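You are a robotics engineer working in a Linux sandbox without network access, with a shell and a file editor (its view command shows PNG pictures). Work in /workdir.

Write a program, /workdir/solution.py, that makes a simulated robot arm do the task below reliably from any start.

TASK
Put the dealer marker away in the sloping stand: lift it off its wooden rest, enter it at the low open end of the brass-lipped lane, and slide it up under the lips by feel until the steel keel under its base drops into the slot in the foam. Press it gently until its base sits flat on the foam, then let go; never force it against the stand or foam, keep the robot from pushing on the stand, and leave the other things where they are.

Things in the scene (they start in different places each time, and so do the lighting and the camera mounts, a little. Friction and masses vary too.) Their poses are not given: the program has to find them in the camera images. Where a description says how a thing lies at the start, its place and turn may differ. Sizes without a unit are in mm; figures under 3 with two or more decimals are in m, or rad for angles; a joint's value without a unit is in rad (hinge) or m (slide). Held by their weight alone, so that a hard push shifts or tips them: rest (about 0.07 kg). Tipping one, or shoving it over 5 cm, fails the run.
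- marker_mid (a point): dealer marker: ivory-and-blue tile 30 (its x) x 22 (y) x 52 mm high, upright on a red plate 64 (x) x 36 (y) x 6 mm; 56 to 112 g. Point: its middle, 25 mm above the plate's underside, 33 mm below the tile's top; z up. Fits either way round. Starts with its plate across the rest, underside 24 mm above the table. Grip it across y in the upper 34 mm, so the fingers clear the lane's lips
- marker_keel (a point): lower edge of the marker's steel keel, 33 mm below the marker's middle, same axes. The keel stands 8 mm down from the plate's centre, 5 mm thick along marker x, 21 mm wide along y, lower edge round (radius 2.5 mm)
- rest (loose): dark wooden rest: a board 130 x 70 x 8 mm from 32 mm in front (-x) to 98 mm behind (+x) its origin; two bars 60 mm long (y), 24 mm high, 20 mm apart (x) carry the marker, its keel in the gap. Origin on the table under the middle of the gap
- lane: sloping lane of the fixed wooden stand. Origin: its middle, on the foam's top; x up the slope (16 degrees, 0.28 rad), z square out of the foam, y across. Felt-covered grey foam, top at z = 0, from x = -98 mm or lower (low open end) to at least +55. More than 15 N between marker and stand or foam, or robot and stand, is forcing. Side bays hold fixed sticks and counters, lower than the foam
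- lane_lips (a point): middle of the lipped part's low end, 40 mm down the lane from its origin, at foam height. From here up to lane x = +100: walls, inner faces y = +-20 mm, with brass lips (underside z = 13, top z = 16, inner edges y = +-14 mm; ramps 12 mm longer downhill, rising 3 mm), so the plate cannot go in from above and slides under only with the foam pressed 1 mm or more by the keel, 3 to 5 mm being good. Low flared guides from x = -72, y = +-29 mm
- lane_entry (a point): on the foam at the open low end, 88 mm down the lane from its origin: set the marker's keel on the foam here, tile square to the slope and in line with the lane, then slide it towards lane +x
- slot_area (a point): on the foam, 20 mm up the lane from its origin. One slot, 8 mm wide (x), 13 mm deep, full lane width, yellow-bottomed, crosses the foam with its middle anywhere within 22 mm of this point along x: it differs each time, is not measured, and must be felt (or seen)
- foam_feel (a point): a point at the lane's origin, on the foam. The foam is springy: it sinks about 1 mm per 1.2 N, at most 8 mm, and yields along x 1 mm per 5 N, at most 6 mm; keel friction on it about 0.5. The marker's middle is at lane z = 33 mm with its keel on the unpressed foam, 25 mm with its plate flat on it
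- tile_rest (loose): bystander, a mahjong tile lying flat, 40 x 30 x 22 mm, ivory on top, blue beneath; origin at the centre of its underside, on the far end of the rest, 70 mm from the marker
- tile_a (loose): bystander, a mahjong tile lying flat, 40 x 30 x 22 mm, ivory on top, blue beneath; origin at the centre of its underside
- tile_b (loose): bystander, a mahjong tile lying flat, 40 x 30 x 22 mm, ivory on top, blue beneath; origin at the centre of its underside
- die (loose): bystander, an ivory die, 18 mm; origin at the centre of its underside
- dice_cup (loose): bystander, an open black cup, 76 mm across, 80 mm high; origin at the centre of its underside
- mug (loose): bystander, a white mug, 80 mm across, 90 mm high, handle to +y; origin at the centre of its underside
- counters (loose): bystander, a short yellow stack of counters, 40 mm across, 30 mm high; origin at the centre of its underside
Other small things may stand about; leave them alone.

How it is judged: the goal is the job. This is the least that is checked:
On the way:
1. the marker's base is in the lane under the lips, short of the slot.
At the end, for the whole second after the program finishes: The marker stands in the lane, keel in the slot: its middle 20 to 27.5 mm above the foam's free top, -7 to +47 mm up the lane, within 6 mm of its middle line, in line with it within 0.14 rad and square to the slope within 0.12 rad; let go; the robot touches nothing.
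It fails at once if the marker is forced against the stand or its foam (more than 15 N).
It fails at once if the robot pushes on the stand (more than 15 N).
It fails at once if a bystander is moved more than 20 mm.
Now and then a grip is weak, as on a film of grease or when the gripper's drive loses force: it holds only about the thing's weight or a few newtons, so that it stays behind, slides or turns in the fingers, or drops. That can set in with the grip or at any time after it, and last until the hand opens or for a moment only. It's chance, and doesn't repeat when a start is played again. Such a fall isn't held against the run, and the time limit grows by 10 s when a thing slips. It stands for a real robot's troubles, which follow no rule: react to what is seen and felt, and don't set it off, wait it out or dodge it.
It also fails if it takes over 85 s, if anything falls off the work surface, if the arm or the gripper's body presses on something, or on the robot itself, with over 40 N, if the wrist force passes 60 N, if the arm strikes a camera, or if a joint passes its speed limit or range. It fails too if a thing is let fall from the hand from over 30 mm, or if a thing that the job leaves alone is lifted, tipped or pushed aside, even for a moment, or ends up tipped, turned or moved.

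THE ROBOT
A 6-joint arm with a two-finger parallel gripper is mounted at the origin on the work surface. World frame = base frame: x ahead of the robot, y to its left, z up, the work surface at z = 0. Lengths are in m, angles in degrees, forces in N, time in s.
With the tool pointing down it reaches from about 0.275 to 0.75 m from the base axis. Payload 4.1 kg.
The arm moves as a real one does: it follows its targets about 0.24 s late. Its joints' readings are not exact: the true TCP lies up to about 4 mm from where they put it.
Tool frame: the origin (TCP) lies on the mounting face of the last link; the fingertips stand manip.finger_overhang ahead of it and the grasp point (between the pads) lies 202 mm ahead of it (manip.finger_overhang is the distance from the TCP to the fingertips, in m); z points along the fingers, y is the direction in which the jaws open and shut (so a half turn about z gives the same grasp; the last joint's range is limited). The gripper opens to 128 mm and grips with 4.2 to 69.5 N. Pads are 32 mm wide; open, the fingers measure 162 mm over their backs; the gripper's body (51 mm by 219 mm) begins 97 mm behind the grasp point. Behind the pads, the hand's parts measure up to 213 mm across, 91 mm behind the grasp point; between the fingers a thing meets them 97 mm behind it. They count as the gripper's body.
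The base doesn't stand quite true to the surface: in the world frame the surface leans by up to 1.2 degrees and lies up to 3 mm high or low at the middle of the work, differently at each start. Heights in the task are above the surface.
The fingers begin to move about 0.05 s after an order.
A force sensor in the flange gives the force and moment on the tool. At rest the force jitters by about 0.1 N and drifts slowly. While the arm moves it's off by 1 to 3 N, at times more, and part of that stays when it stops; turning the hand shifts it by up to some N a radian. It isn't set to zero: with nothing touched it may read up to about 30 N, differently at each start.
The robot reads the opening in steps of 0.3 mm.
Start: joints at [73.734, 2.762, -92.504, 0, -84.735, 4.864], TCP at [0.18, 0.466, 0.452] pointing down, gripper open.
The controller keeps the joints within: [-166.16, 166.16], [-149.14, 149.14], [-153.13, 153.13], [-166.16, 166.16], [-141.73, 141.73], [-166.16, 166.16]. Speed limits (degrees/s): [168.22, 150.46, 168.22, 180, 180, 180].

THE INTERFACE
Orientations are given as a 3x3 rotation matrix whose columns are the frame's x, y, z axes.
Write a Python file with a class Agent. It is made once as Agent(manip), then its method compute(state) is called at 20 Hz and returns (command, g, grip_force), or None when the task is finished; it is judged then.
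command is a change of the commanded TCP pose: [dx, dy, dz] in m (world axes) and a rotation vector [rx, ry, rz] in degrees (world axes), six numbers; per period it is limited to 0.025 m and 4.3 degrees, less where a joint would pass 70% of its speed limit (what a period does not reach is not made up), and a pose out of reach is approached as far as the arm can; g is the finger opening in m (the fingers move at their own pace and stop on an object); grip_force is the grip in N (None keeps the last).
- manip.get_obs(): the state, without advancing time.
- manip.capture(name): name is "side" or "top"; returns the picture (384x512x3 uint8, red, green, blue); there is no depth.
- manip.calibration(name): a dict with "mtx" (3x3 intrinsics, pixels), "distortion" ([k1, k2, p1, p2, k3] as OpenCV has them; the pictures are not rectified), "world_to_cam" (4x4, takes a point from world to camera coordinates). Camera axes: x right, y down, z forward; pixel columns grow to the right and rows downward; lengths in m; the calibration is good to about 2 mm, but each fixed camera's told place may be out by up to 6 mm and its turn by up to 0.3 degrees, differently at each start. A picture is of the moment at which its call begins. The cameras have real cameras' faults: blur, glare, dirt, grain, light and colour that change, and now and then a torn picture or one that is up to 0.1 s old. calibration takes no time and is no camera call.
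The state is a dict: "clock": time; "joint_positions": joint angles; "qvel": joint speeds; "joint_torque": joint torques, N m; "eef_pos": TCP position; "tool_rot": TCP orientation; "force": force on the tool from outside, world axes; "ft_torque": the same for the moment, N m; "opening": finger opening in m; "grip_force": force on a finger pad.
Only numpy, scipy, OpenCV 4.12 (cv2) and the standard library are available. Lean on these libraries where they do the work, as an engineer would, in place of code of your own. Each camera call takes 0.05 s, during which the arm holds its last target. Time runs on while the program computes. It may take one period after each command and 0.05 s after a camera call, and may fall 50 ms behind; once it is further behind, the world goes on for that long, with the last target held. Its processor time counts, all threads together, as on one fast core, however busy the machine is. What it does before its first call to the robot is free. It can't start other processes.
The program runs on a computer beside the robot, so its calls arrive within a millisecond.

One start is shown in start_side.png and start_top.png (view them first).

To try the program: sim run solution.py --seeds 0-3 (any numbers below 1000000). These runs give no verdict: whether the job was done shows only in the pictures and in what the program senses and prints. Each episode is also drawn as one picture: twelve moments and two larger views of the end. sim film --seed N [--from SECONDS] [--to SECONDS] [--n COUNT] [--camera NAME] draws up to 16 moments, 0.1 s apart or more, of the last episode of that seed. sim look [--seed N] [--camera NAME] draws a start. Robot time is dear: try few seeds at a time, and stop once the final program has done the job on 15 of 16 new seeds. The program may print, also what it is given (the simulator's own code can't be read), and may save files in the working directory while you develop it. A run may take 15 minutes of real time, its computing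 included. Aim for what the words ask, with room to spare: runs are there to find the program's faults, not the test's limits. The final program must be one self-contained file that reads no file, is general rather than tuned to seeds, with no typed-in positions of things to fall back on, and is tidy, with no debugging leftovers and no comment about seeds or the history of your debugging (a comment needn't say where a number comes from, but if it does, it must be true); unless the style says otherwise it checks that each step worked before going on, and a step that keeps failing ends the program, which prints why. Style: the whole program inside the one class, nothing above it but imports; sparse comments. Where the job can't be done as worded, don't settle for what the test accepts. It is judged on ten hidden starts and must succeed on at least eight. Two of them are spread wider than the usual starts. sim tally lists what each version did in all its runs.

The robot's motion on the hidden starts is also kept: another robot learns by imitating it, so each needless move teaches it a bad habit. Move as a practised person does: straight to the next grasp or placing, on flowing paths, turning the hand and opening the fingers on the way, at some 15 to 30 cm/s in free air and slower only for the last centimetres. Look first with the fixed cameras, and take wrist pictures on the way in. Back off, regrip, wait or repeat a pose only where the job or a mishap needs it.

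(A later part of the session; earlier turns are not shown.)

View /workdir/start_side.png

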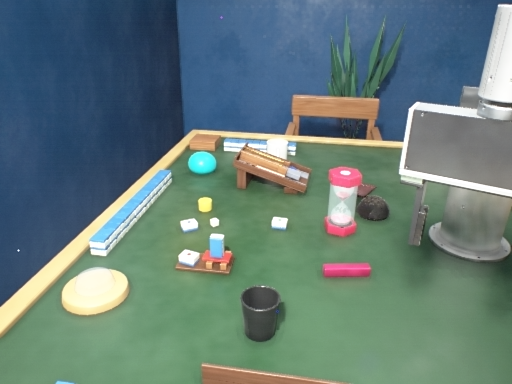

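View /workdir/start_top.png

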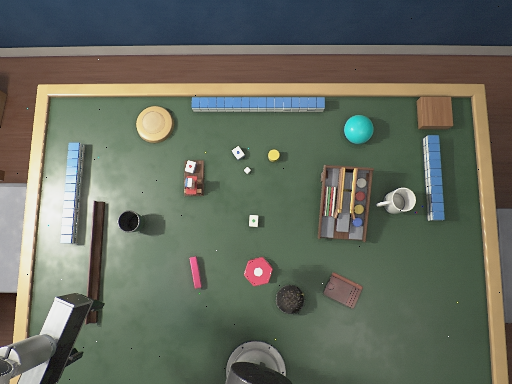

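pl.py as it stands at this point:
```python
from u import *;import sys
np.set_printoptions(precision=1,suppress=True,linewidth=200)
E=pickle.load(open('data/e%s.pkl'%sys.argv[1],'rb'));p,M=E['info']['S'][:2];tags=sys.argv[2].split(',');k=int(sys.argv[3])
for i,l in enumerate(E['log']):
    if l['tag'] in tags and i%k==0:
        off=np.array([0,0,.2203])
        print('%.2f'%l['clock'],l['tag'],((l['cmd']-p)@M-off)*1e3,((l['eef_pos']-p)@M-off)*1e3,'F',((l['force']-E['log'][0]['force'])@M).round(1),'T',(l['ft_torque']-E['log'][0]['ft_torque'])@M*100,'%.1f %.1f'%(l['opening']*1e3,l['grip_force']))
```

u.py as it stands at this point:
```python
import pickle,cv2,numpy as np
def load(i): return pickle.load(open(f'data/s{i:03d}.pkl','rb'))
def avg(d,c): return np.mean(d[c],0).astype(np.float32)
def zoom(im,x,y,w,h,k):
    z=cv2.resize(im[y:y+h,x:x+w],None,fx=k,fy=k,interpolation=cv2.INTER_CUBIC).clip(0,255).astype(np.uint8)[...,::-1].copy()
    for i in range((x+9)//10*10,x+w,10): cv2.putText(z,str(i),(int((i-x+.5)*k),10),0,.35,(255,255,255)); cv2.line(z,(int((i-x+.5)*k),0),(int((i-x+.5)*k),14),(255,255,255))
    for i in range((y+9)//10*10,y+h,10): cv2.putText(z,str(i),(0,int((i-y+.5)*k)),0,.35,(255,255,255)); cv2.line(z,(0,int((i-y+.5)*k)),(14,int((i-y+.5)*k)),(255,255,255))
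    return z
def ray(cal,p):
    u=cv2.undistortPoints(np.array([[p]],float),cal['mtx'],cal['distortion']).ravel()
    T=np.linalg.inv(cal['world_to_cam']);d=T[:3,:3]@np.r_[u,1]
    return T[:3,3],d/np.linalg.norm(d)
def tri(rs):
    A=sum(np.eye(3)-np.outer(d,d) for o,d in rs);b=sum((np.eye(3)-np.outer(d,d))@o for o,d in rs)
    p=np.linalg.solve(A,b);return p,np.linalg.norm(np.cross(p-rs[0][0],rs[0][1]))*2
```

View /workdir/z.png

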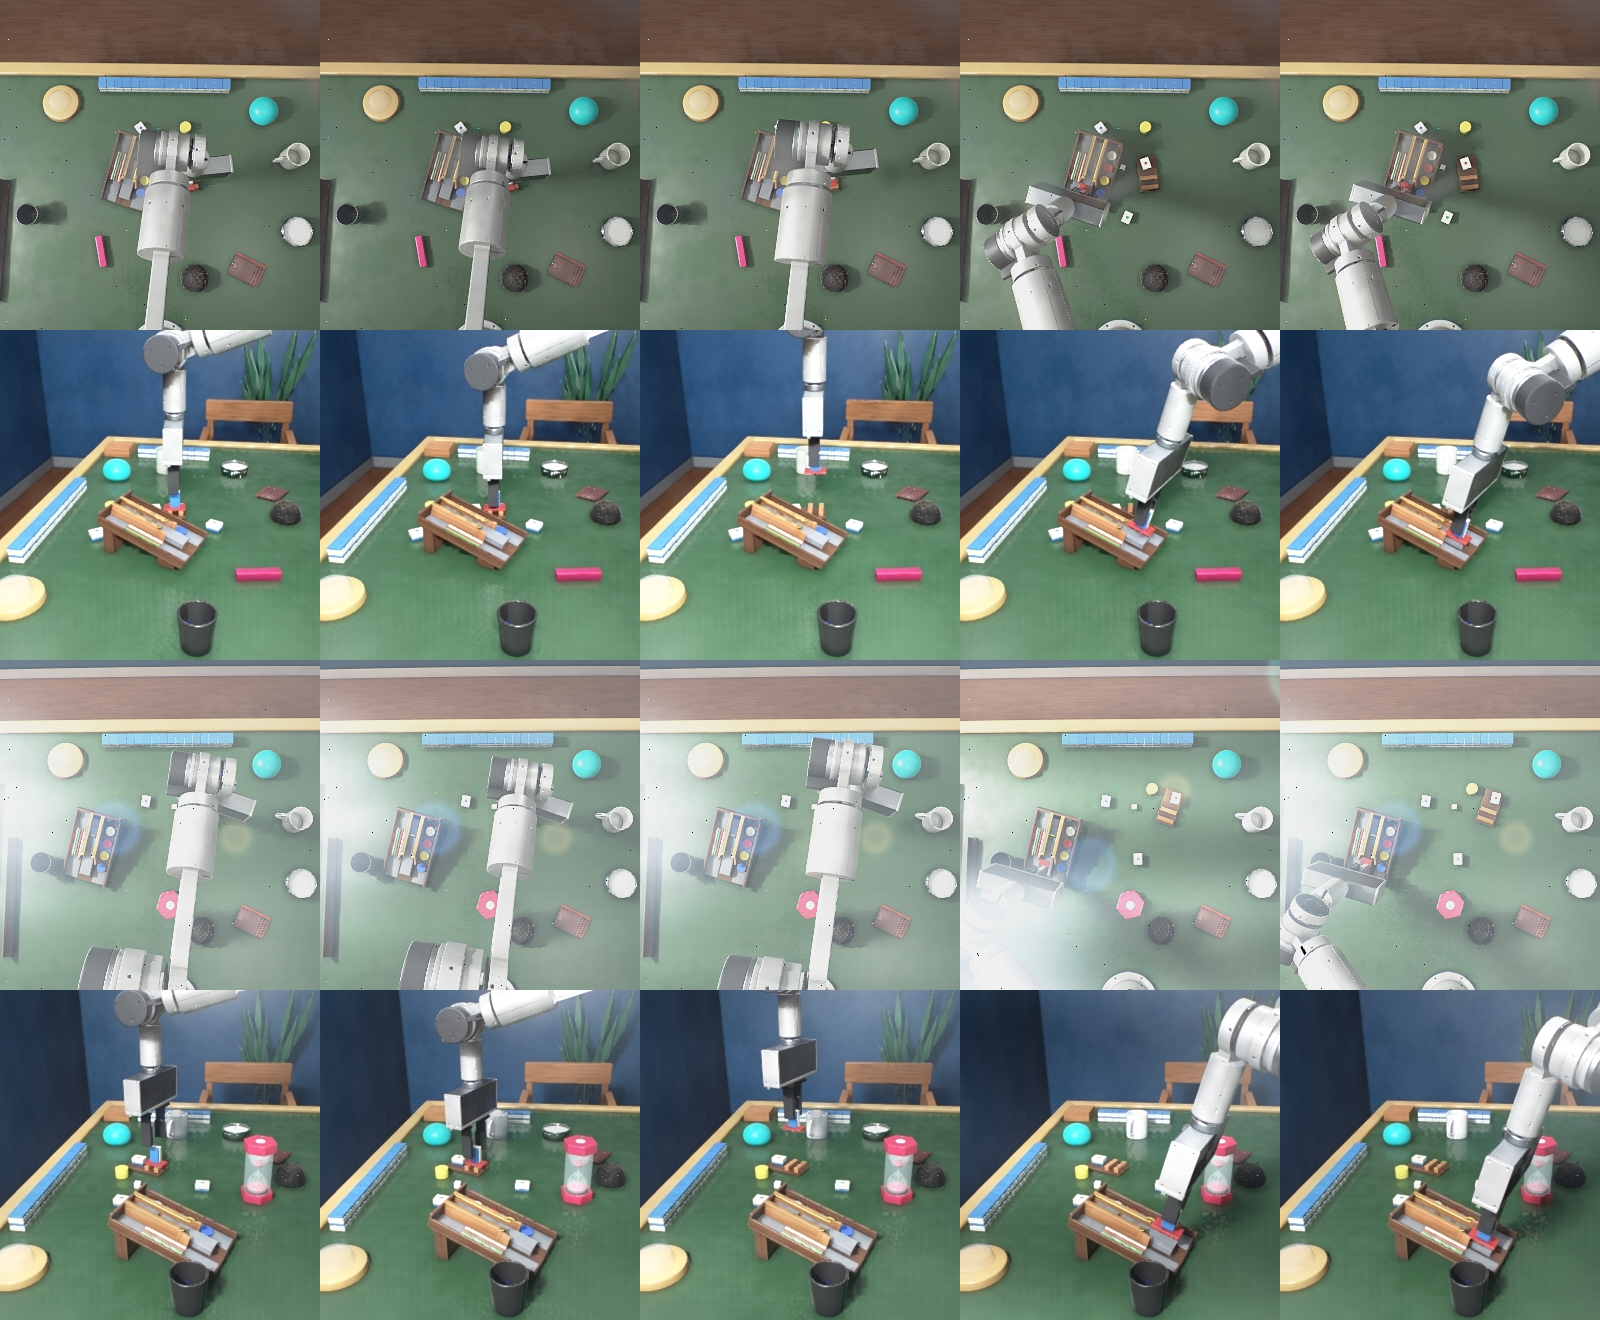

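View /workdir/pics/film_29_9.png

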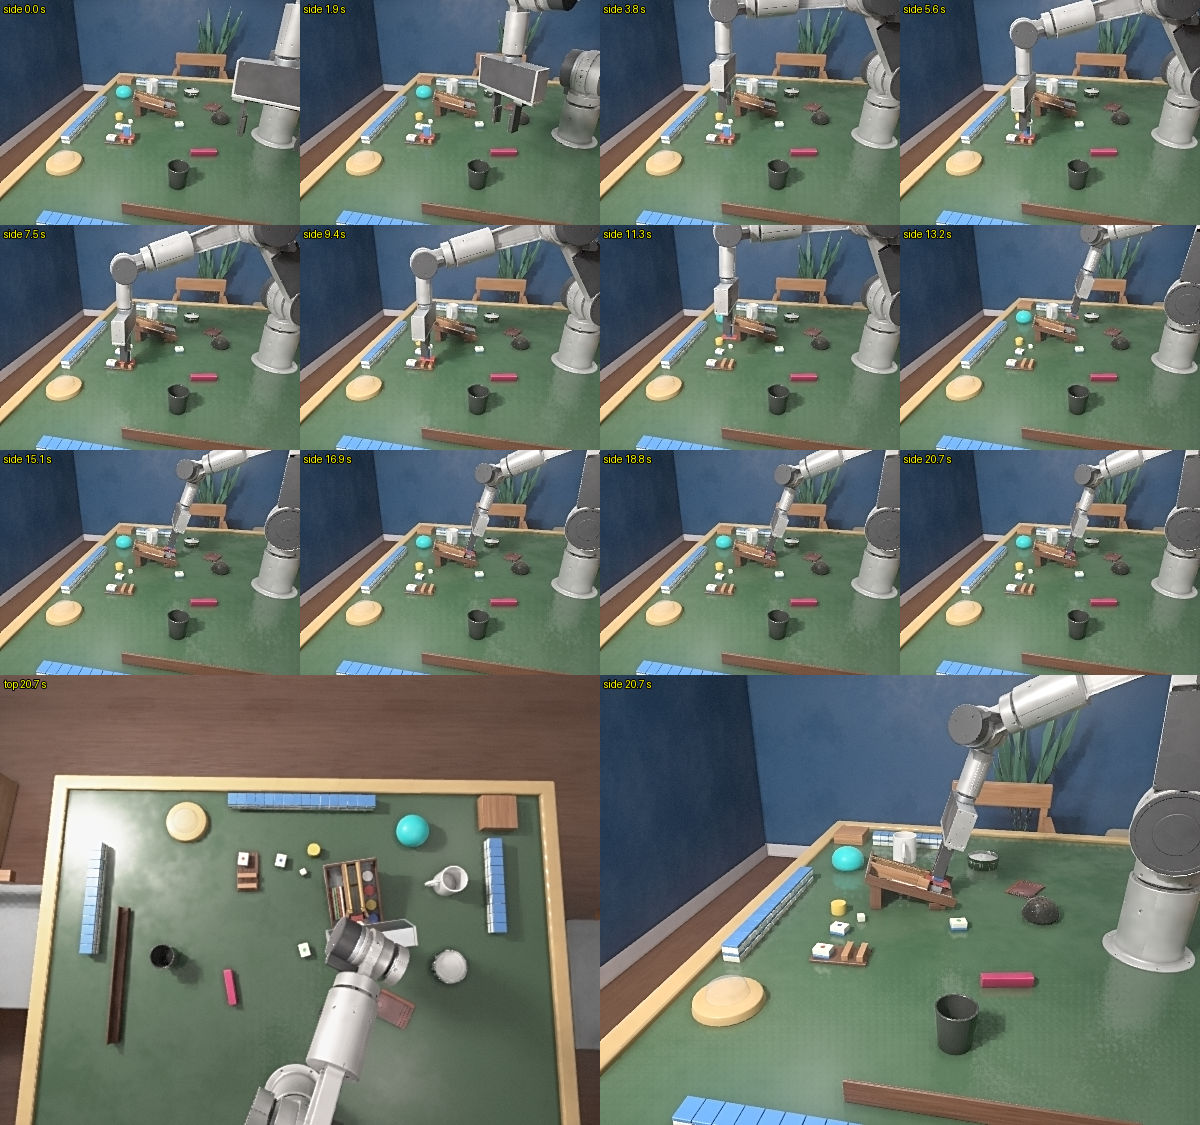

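```bash
cd /workdir; python3 pl.py 12532498 touch,rest,slide,end 1 | tail -62|head -50; python3 pl.py 12749470 touch,rest 1 | tail -36|head -28
python3 - <<'E'
from u import *
rows=[]
for n,xy in(('12537380',(205,180)),('12749470',(220,210)),('12532498',(235,130))):
    E=pickle.load(open('data/e%s.pkl'%n,'rb'))
    rows.append(np.hstack([zoom(np.mean(im['side'],0),*xy,88,70,6) for t,st,im in E['pics'] if t in('start','entry','end')]))
cv2.imwrite('z.png',np.vstack(rows))
E
```

View /workdir/z.png

```text
15.89 touch [-92.  -0.  45.] [-91.9  -0.   47.9] F [-1.8 -1.2 -0.1] T [-16.4  46.3  24.4] 21.9 29.9
15.94 touch [-92.   -0.   44.5] [-91.9  -0.   47.4] F [-2.5 -1.3 -0.1] T [-16.4  46.3  26.8] 21.9 29.9
15.99 touch [-92.  -0.  44.] [-91.9  -0.   46.9] F [-2.1 -1.3 -0.1] T [-14.1  47.1  25.4] 21.9 29.9
16.04 touch [-92.   -0.   43.5] [-91.9  -0.   46.4] F [-2.9 -1.9 -0.1] T [-14.7  46.4  27.2] 21.9 29.9
16.09 touch [-92.  -0.  43.] [-91.9  -0.   45.9] F [-2.6 -1.5  0.1] T [-13.8  46.4  26.8] 21.9 29.9
16.14 touch [-92.   -0.   42.5] [-91.9  -0.   45.4] F [-2.7 -1.1 -0.4] T [-16.1  44.5  26.9] 21.9 29.9
16.19 touch [-92.  -0.  42.] [-91.9  -0.   44.9] F [-2.7 -1.  -0.3] T [-15.7  47.9  24.8] 21.9 29.9
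16.24 touch [-92.   -0.   41.5] [-91.9  -0.   44.4] F [-2.9 -1.  -0.2] T [-15.4  45.7  25.2] 21.9 29.9
16.29 touch [-92.  -0.  41.] [-91.9  -0.   43.9] F [-3.  -1.2  0.4] T [-15.2  45.1  24.3] 21.9 29.9
16.34 touch [-92.   -0.   40.5] [-91.9  -0.   43.4] F [-2.5 -1.7 -0. ] T [-15.6  46.   27.2] 21.9 29.9
16.39 touch [-92.  -0.  40.] [-91.9  -0.   42.9] F [-2.  -1.5 -0.1] T [-13.9  46.9  26.1] 21.9 29.9
16.44 touch [-92.   -0.   39.5] [-91.9  -0.   42.4] F [-2.3 -1.2 -0.1] T [-16.   46.4  25.3] 21.9 29.9
16.49 touch [-92.  -0.  39.] [-91.9  -0.   41.9] F [-2.8 -1.7 -0.4] T [-15.   45.9  25.6] 21.9 29.9
16.54 touch [-92.   -0.   38.5] [-91.9  -0.   41.4] F [-2.4 -2.3 -0.4] T [-15.7  45.4  27. ] 21.9 29.9
16.59 touch [-92.  -0.  38.] [-91.9  -0.   40.9] F [-2.7 -2.1 -1. ] T [-14.2  46.3  27.1] 21.9 29.9
16.64 touch [-92.   -0.   37.5] [-91.9  -0.   40.4] F [-3.  -1.8 -0.6] T [-15.5  45.6  27.1] 21.9 29.9
16.69 touch [-92.  -0.  37.] [-91.9  -0.   39.9] F [-2.6 -1.3 -0.3] T [-14.6  45.4  26.1] 21.9 29.9
16.74 touch [-92.   -0.   36.5] [-91.9  -0.   39.4] F [-2.4 -2.  -0.1] T [-14.2  47.3  27.1] 21.9 29.9
16.79 touch [-92.  -0.  36.] [-91.9  -0.   38.9] F [-2.8 -2.2  0.2] T [-13.9  45.   27.8] 21.9 29.9
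16.84 touch [-92.   -0.   35.5] [-91.9  -0.   38.4] F [-2.7 -1.8  0.2] T [-14.5  48.   24.4] 21.9 29.9
16.89 touch [-92.  -0.  35.] [-91.9  -0.   37.9] F [-2.1 -2.1 -0.3] T [-15.5  47.4  26.2] 21.9 29.9
16.94 touch [-92.   -0.   34.5] [-91.9  -0.   37.4] F [-2.  -1.8 -0.5] T [-15.1  47.9  25.5] 21.9 29.9
16.99 touch [-92.  -0.  34.] [-91.9  -0.   36.9] F [-2.9 -2.4 -0.4] T [-14.2  47.   26.8] 21.9 29.9
17.04 touch [-92.   -0.   33.5] [-91.9  -0.   36.4] F [-3.  -2.1 -0.6] T [-14.8  44.6  26. ] 21.9 29.9
17.09 touch [-92.  -0.  33.] [-91.9  -0.   35.9] F [-2.8 -2.1 -0.5] T [-14.9  45.8  26.5] 21.9 29.9
17.14 touch [-92.   -0.   32.5] [-91.9  -0.   35.4] F [-2.5 -1.9 -0.2] T [-15.5  46.3  26.7] 21.9 29.9
17.19 touch [-92.  -0.  32.] [-91.9  -0.1  35. ] F [-2.7 -1.1  0.3] T [-14.9  47.4  25.5] 21.9 29.9
17.24 touch [-92.   -0.   31.5] [-91.9  -0.1  34.5] F [-2.6 -1.5  0. ] T [-14.8  49.1  26.5] 21.9 29.9
17.29 touch [-92.  -0.  31.] [-91.9  -0.1  34. ] F [-2.5 -2.   0.7] T [-13.8  50.3  25.8] 21.9 29.9
17.34 touch [-92.   -0.   30.5] [-91.9  -0.1  33.5] F [-3. -2.  1.] T [-12.9  53.   25.8] 21.9 29.9
17.39 touch [-92.  -0.  30.] [-91.9  -0.1  33. ] F [-2.7 -1.6  2. ] T [-11.8  56.1  25.8] 21.9 29.9
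17.44 rest [-92.  -0.  30.] [-91.9  -0.1  32.5] F [-2.4 -1.5  3.1] T [-8.6 56.8 25.4] 21.9 29.9
17.49 rest [-92.  -0.  30.] [-91.9  -0.1  32.1] F [-2.4 -1.2  3.8] T [-9.6 57.9 25.1] 21.9 29.9
17.54 rest [-92.  -0.  30.] [-91.9  -0.1  31.6] F [-2.5 -1.7  3.8] T [-8.2 57.5 25.6] 21.9 29.9
17.59 rest [-92.  -0.  30.] [-91.8  -0.1  31.2] F [-2.5 -0.8 10.4] T [ 6.3 60.3 24.7] 21.9 29.9
17.64 rest [-92.  -0.  30.] [-91.8  -0.1  31. ] F [-2.3 -0.3 14.2] T [17.6 61.6 25.3] 21.9 29.9
17.69 rest [-92.  -0.  30.] [-91.8  -0.1  30.9] F [-2.7 -0.2 15. ] T [20.3 70.5 24.2] 21.9 29.9
17.74 rest [-92.  -0.  30.] [-91.8  -0.1  30.8] F [-2.8 -0.1 15. ] T [22.3 77.5 25.3] 21.9 29.9
17.79 rest [-92.  -0.  30.] [-91.8  -0.1  30.8] F [-3.1  0.2 15. ] T [22.8 81.4 24.6] 21.9 29.9
17.84 rest [-92.  -0.  30.] [-91.8  -0.1  30.8] F [-3.3  0.3 14.8] T [27.2 85.7 25.7] 21.9 29.9
17.89 rest [-92.  -0.  30.] [-91.8  -0.1  30.8] F [-3.7  0.2 14.9] T [26.2 87.4 24.4] 21.9 29.9
17.94 rest [-92.  -0.  30.] [-91.8  -0.1  30.8] F [-3.4  0.2 15.1] T [26.8 89.4 24.1] 21.9 29.9
17.99 rest [-92.  -0.  30.] [-91.8  -0.1  30.8] F [-3.5  0.3 15. ] T [28.1 89.5 24.7] 21.9 29.9
18.04 rest [-92.  -0.  30.] [-91.8  -0.1  30.8] F [-3.5  0.5 14.9] T [28.6 91.6 25. ] 21.9 29.9
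18.09 rest [-92.  -0.  30.] [-91.8  -0.1  30.8] F [-3.6  0.4 15. ] T [27.8 90.1 23. ] 21.9 29.9
18.14 rest [-92.  -0.  30.] [-91.8  -0.1  30.8] F [-3.7  0.2 14.9] T [27.5 90.3 23.2] 21.9 29.9
18.19 slide [-91.5  -0.   30. ] [-91.8  -0.1  30.8] F [-3.7  0.4 15. ] T [28.7 88.4 24.8] 21.9 29.9
18.44 end [-91.5  -0.   30. ] [-91.8  -0.1  30.8] F [-3.4  0.4 15.3] T [28.3 89.2 24.2] 21.9 29.9
18.49 end [-91.5  -0.   30. ] [-91.8  -0.1  30.8] F [-3.5  0.4 15.4] T [27.  87.1 24.4] 21.9 29.9
18.54 end [-91.5  -0.   30. ] [-91.8  -0.1  30.8] F [-3.4  0.1 16.5] T [17.5 89.8 22.9] 21.9 29.9
17.36 touch [-92.    0.   34.5] [-91.8   0.2  38. ] F [-2.8  0.6 -0.3] T [ 3.2 46.  -4. ] 21.9 30.0
17.41 touch [-92.   0.  34.] [-91.8   0.2  37.5] F [-2.3  0.7  0.5] T [ 4.  46.2 -5.5] 21.9 30.0
17.46 touch [-92.    0.   33.5] [-91.8   0.2  37. ] F [-2.5  0.4 -0.7] T [ 5.3 46.5 -4.7] 21.9 30.0
17.51 touch [-92.   0.  33.] [-91.8   0.2  36.5] F [-2.2  0.8 -0.7] T [ 2.4 47.  -3.9] 21.9 30.0
17.56 touch [-92.    0.   32.5] [-91.8   0.2  35.9] F [-1.5  0.9 -0.7] T [ 3.6 46.5 -4.4] 21.9 30.0
17.61 touch [-92.   0.  32.] [-91.8   0.2  35.5] F [-1.   1.3 -0.4] T [ 3.5 48.5 -4.1] 21.9 30.0
17.66 touch [-92.    0.   31.5] [-91.8   0.2  34.9] F [-1.7  0.8 -0.7] T [ 2.6 46.6 -4.7] 21.9 30.0
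17.71 touch [-92.   0.  31.] [-91.8   0.2  34.5] F [-1.9  0.9 -0.4] T [ 3.9 46.9 -3.4] 21.9 30.0
17.76 touch [-92.    0.   30.5] [-91.8   0.2  34. ] F [-1.8  1.3  0.3] T [ 3.2 44.8 -3.6] 21.9 30.0
17.81 touch [-92.   0.  30.] [-91.8   0.2  33.5] F [-1.5  1.2  0.1] T [ 2.2 47.3 -4.5] 21.9 30.0
17.86 touch [-92.    0.   29.5] [-91.8   0.2  32.9] F [-2.3  0.6  0.4] T [ 3.1 46.6 -4.4] 21.9 30.0
17.91 touch [-92.   0.  29.] [-91.8   0.2  32.5] F [-2.5  1.   0.8] T [ 2.8 45.4 -5.2] 21.9 30.0
17.96 touch [-92.    0.   28.5] [-91.8   0.2  32. ] F [-2.4  1.2  0.4] T [ 3.3 45.6 -5.1] 21.9 30.0
18.01 touch [-92.   0.  28.] [-91.8   0.2  31.5] F [-2.   0.1  0.3] T [ 2.9 47.6 -4.7] 21.9 30.0
18.06 touch [-92.    0.   27.5] [-91.8   0.2  31. ] F [-2.6  0.6  0.5] T [ 2.2 47.9 -4.9] 21.9 30.0
18.11 touch [-92.   0.  27.] [-91.8   0.2  30.5] F [-2.8  0.4  1.3] T [ 0.3 49.3 -5.1] 21.9 30.0
18.16 touch [-92.    0.   26.5] [-91.7   0.3  30. ] F [-2.7  0.4  1.5] T [-1.7 49.9 -5.2] 21.9 30.0
18.21 touch [-92.   0.  26.] [-91.7   0.3  29.6] F [-2.7  0.   1.5] T [-1.9 52.3 -4.3] 21.9 30.0
18.26 touch [-92.    0.   25.5] [-91.7   0.3  29.1] F [-2.2  0.5  2. ] T [-4.1 50.4 -4.1] 21.9 30.0
18.31 touch [-92.   0.  25.] [-91.7   0.3  28.6] F [-2.7  0.   2.7] T [-5.7 51.5 -4.5] 21.9 30.0
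18.36 touch [-92.    0.   24.5] [-91.7   0.3  28.1] F [-1.9  0.2  3.5] T [-6.1 51.4 -4. ] 21.9 30.0
18.41 rest [-92.    0.   24.5] [-91.7   0.3  27.7] F [-2.9 -0.1  9.9] T [-17.   67.5  -4.4] 21.9 30.0
18.46 rest [-92.    0.   24.5] [-91.6   0.4  27.4] F [-4.5 -0.8 14.8] T [-37.2  91.6  -4.8] 21.9 30.0
18.51 rest [-92.    0.   24.5] [-91.6   0.4  27.1] F [-5.2 -1.4 20.1] T [-57.5 111.7  -4.4] 21.9 30.0
18.56 rest [-92.    0.   24.5] [-91.6   0.4  27. ] F [-5.1 -1.8 23.4] T [-72.4 126.9  -4.2] 21.9 30.0
18.61 rest [-92.    0.   24.5] [-91.5   0.5  26.8] F [-5.8 -2.4 25.4] T [-84.4 137.7  -4.8] 21.9 30.0
18.66 rest [-92.    0.   24.5] [-91.5   0.5  26.8] F [-5.8 -2.5 25.8] T [-91.6 143.   -4.9] 21.9 30.0
18.71 rest [-92.    0.   24.5] [-91.5   0.5  26.7] F [-6.  -2.5 26.2] T [-97.9 145.9  -4. ] 21.9 30.0
```

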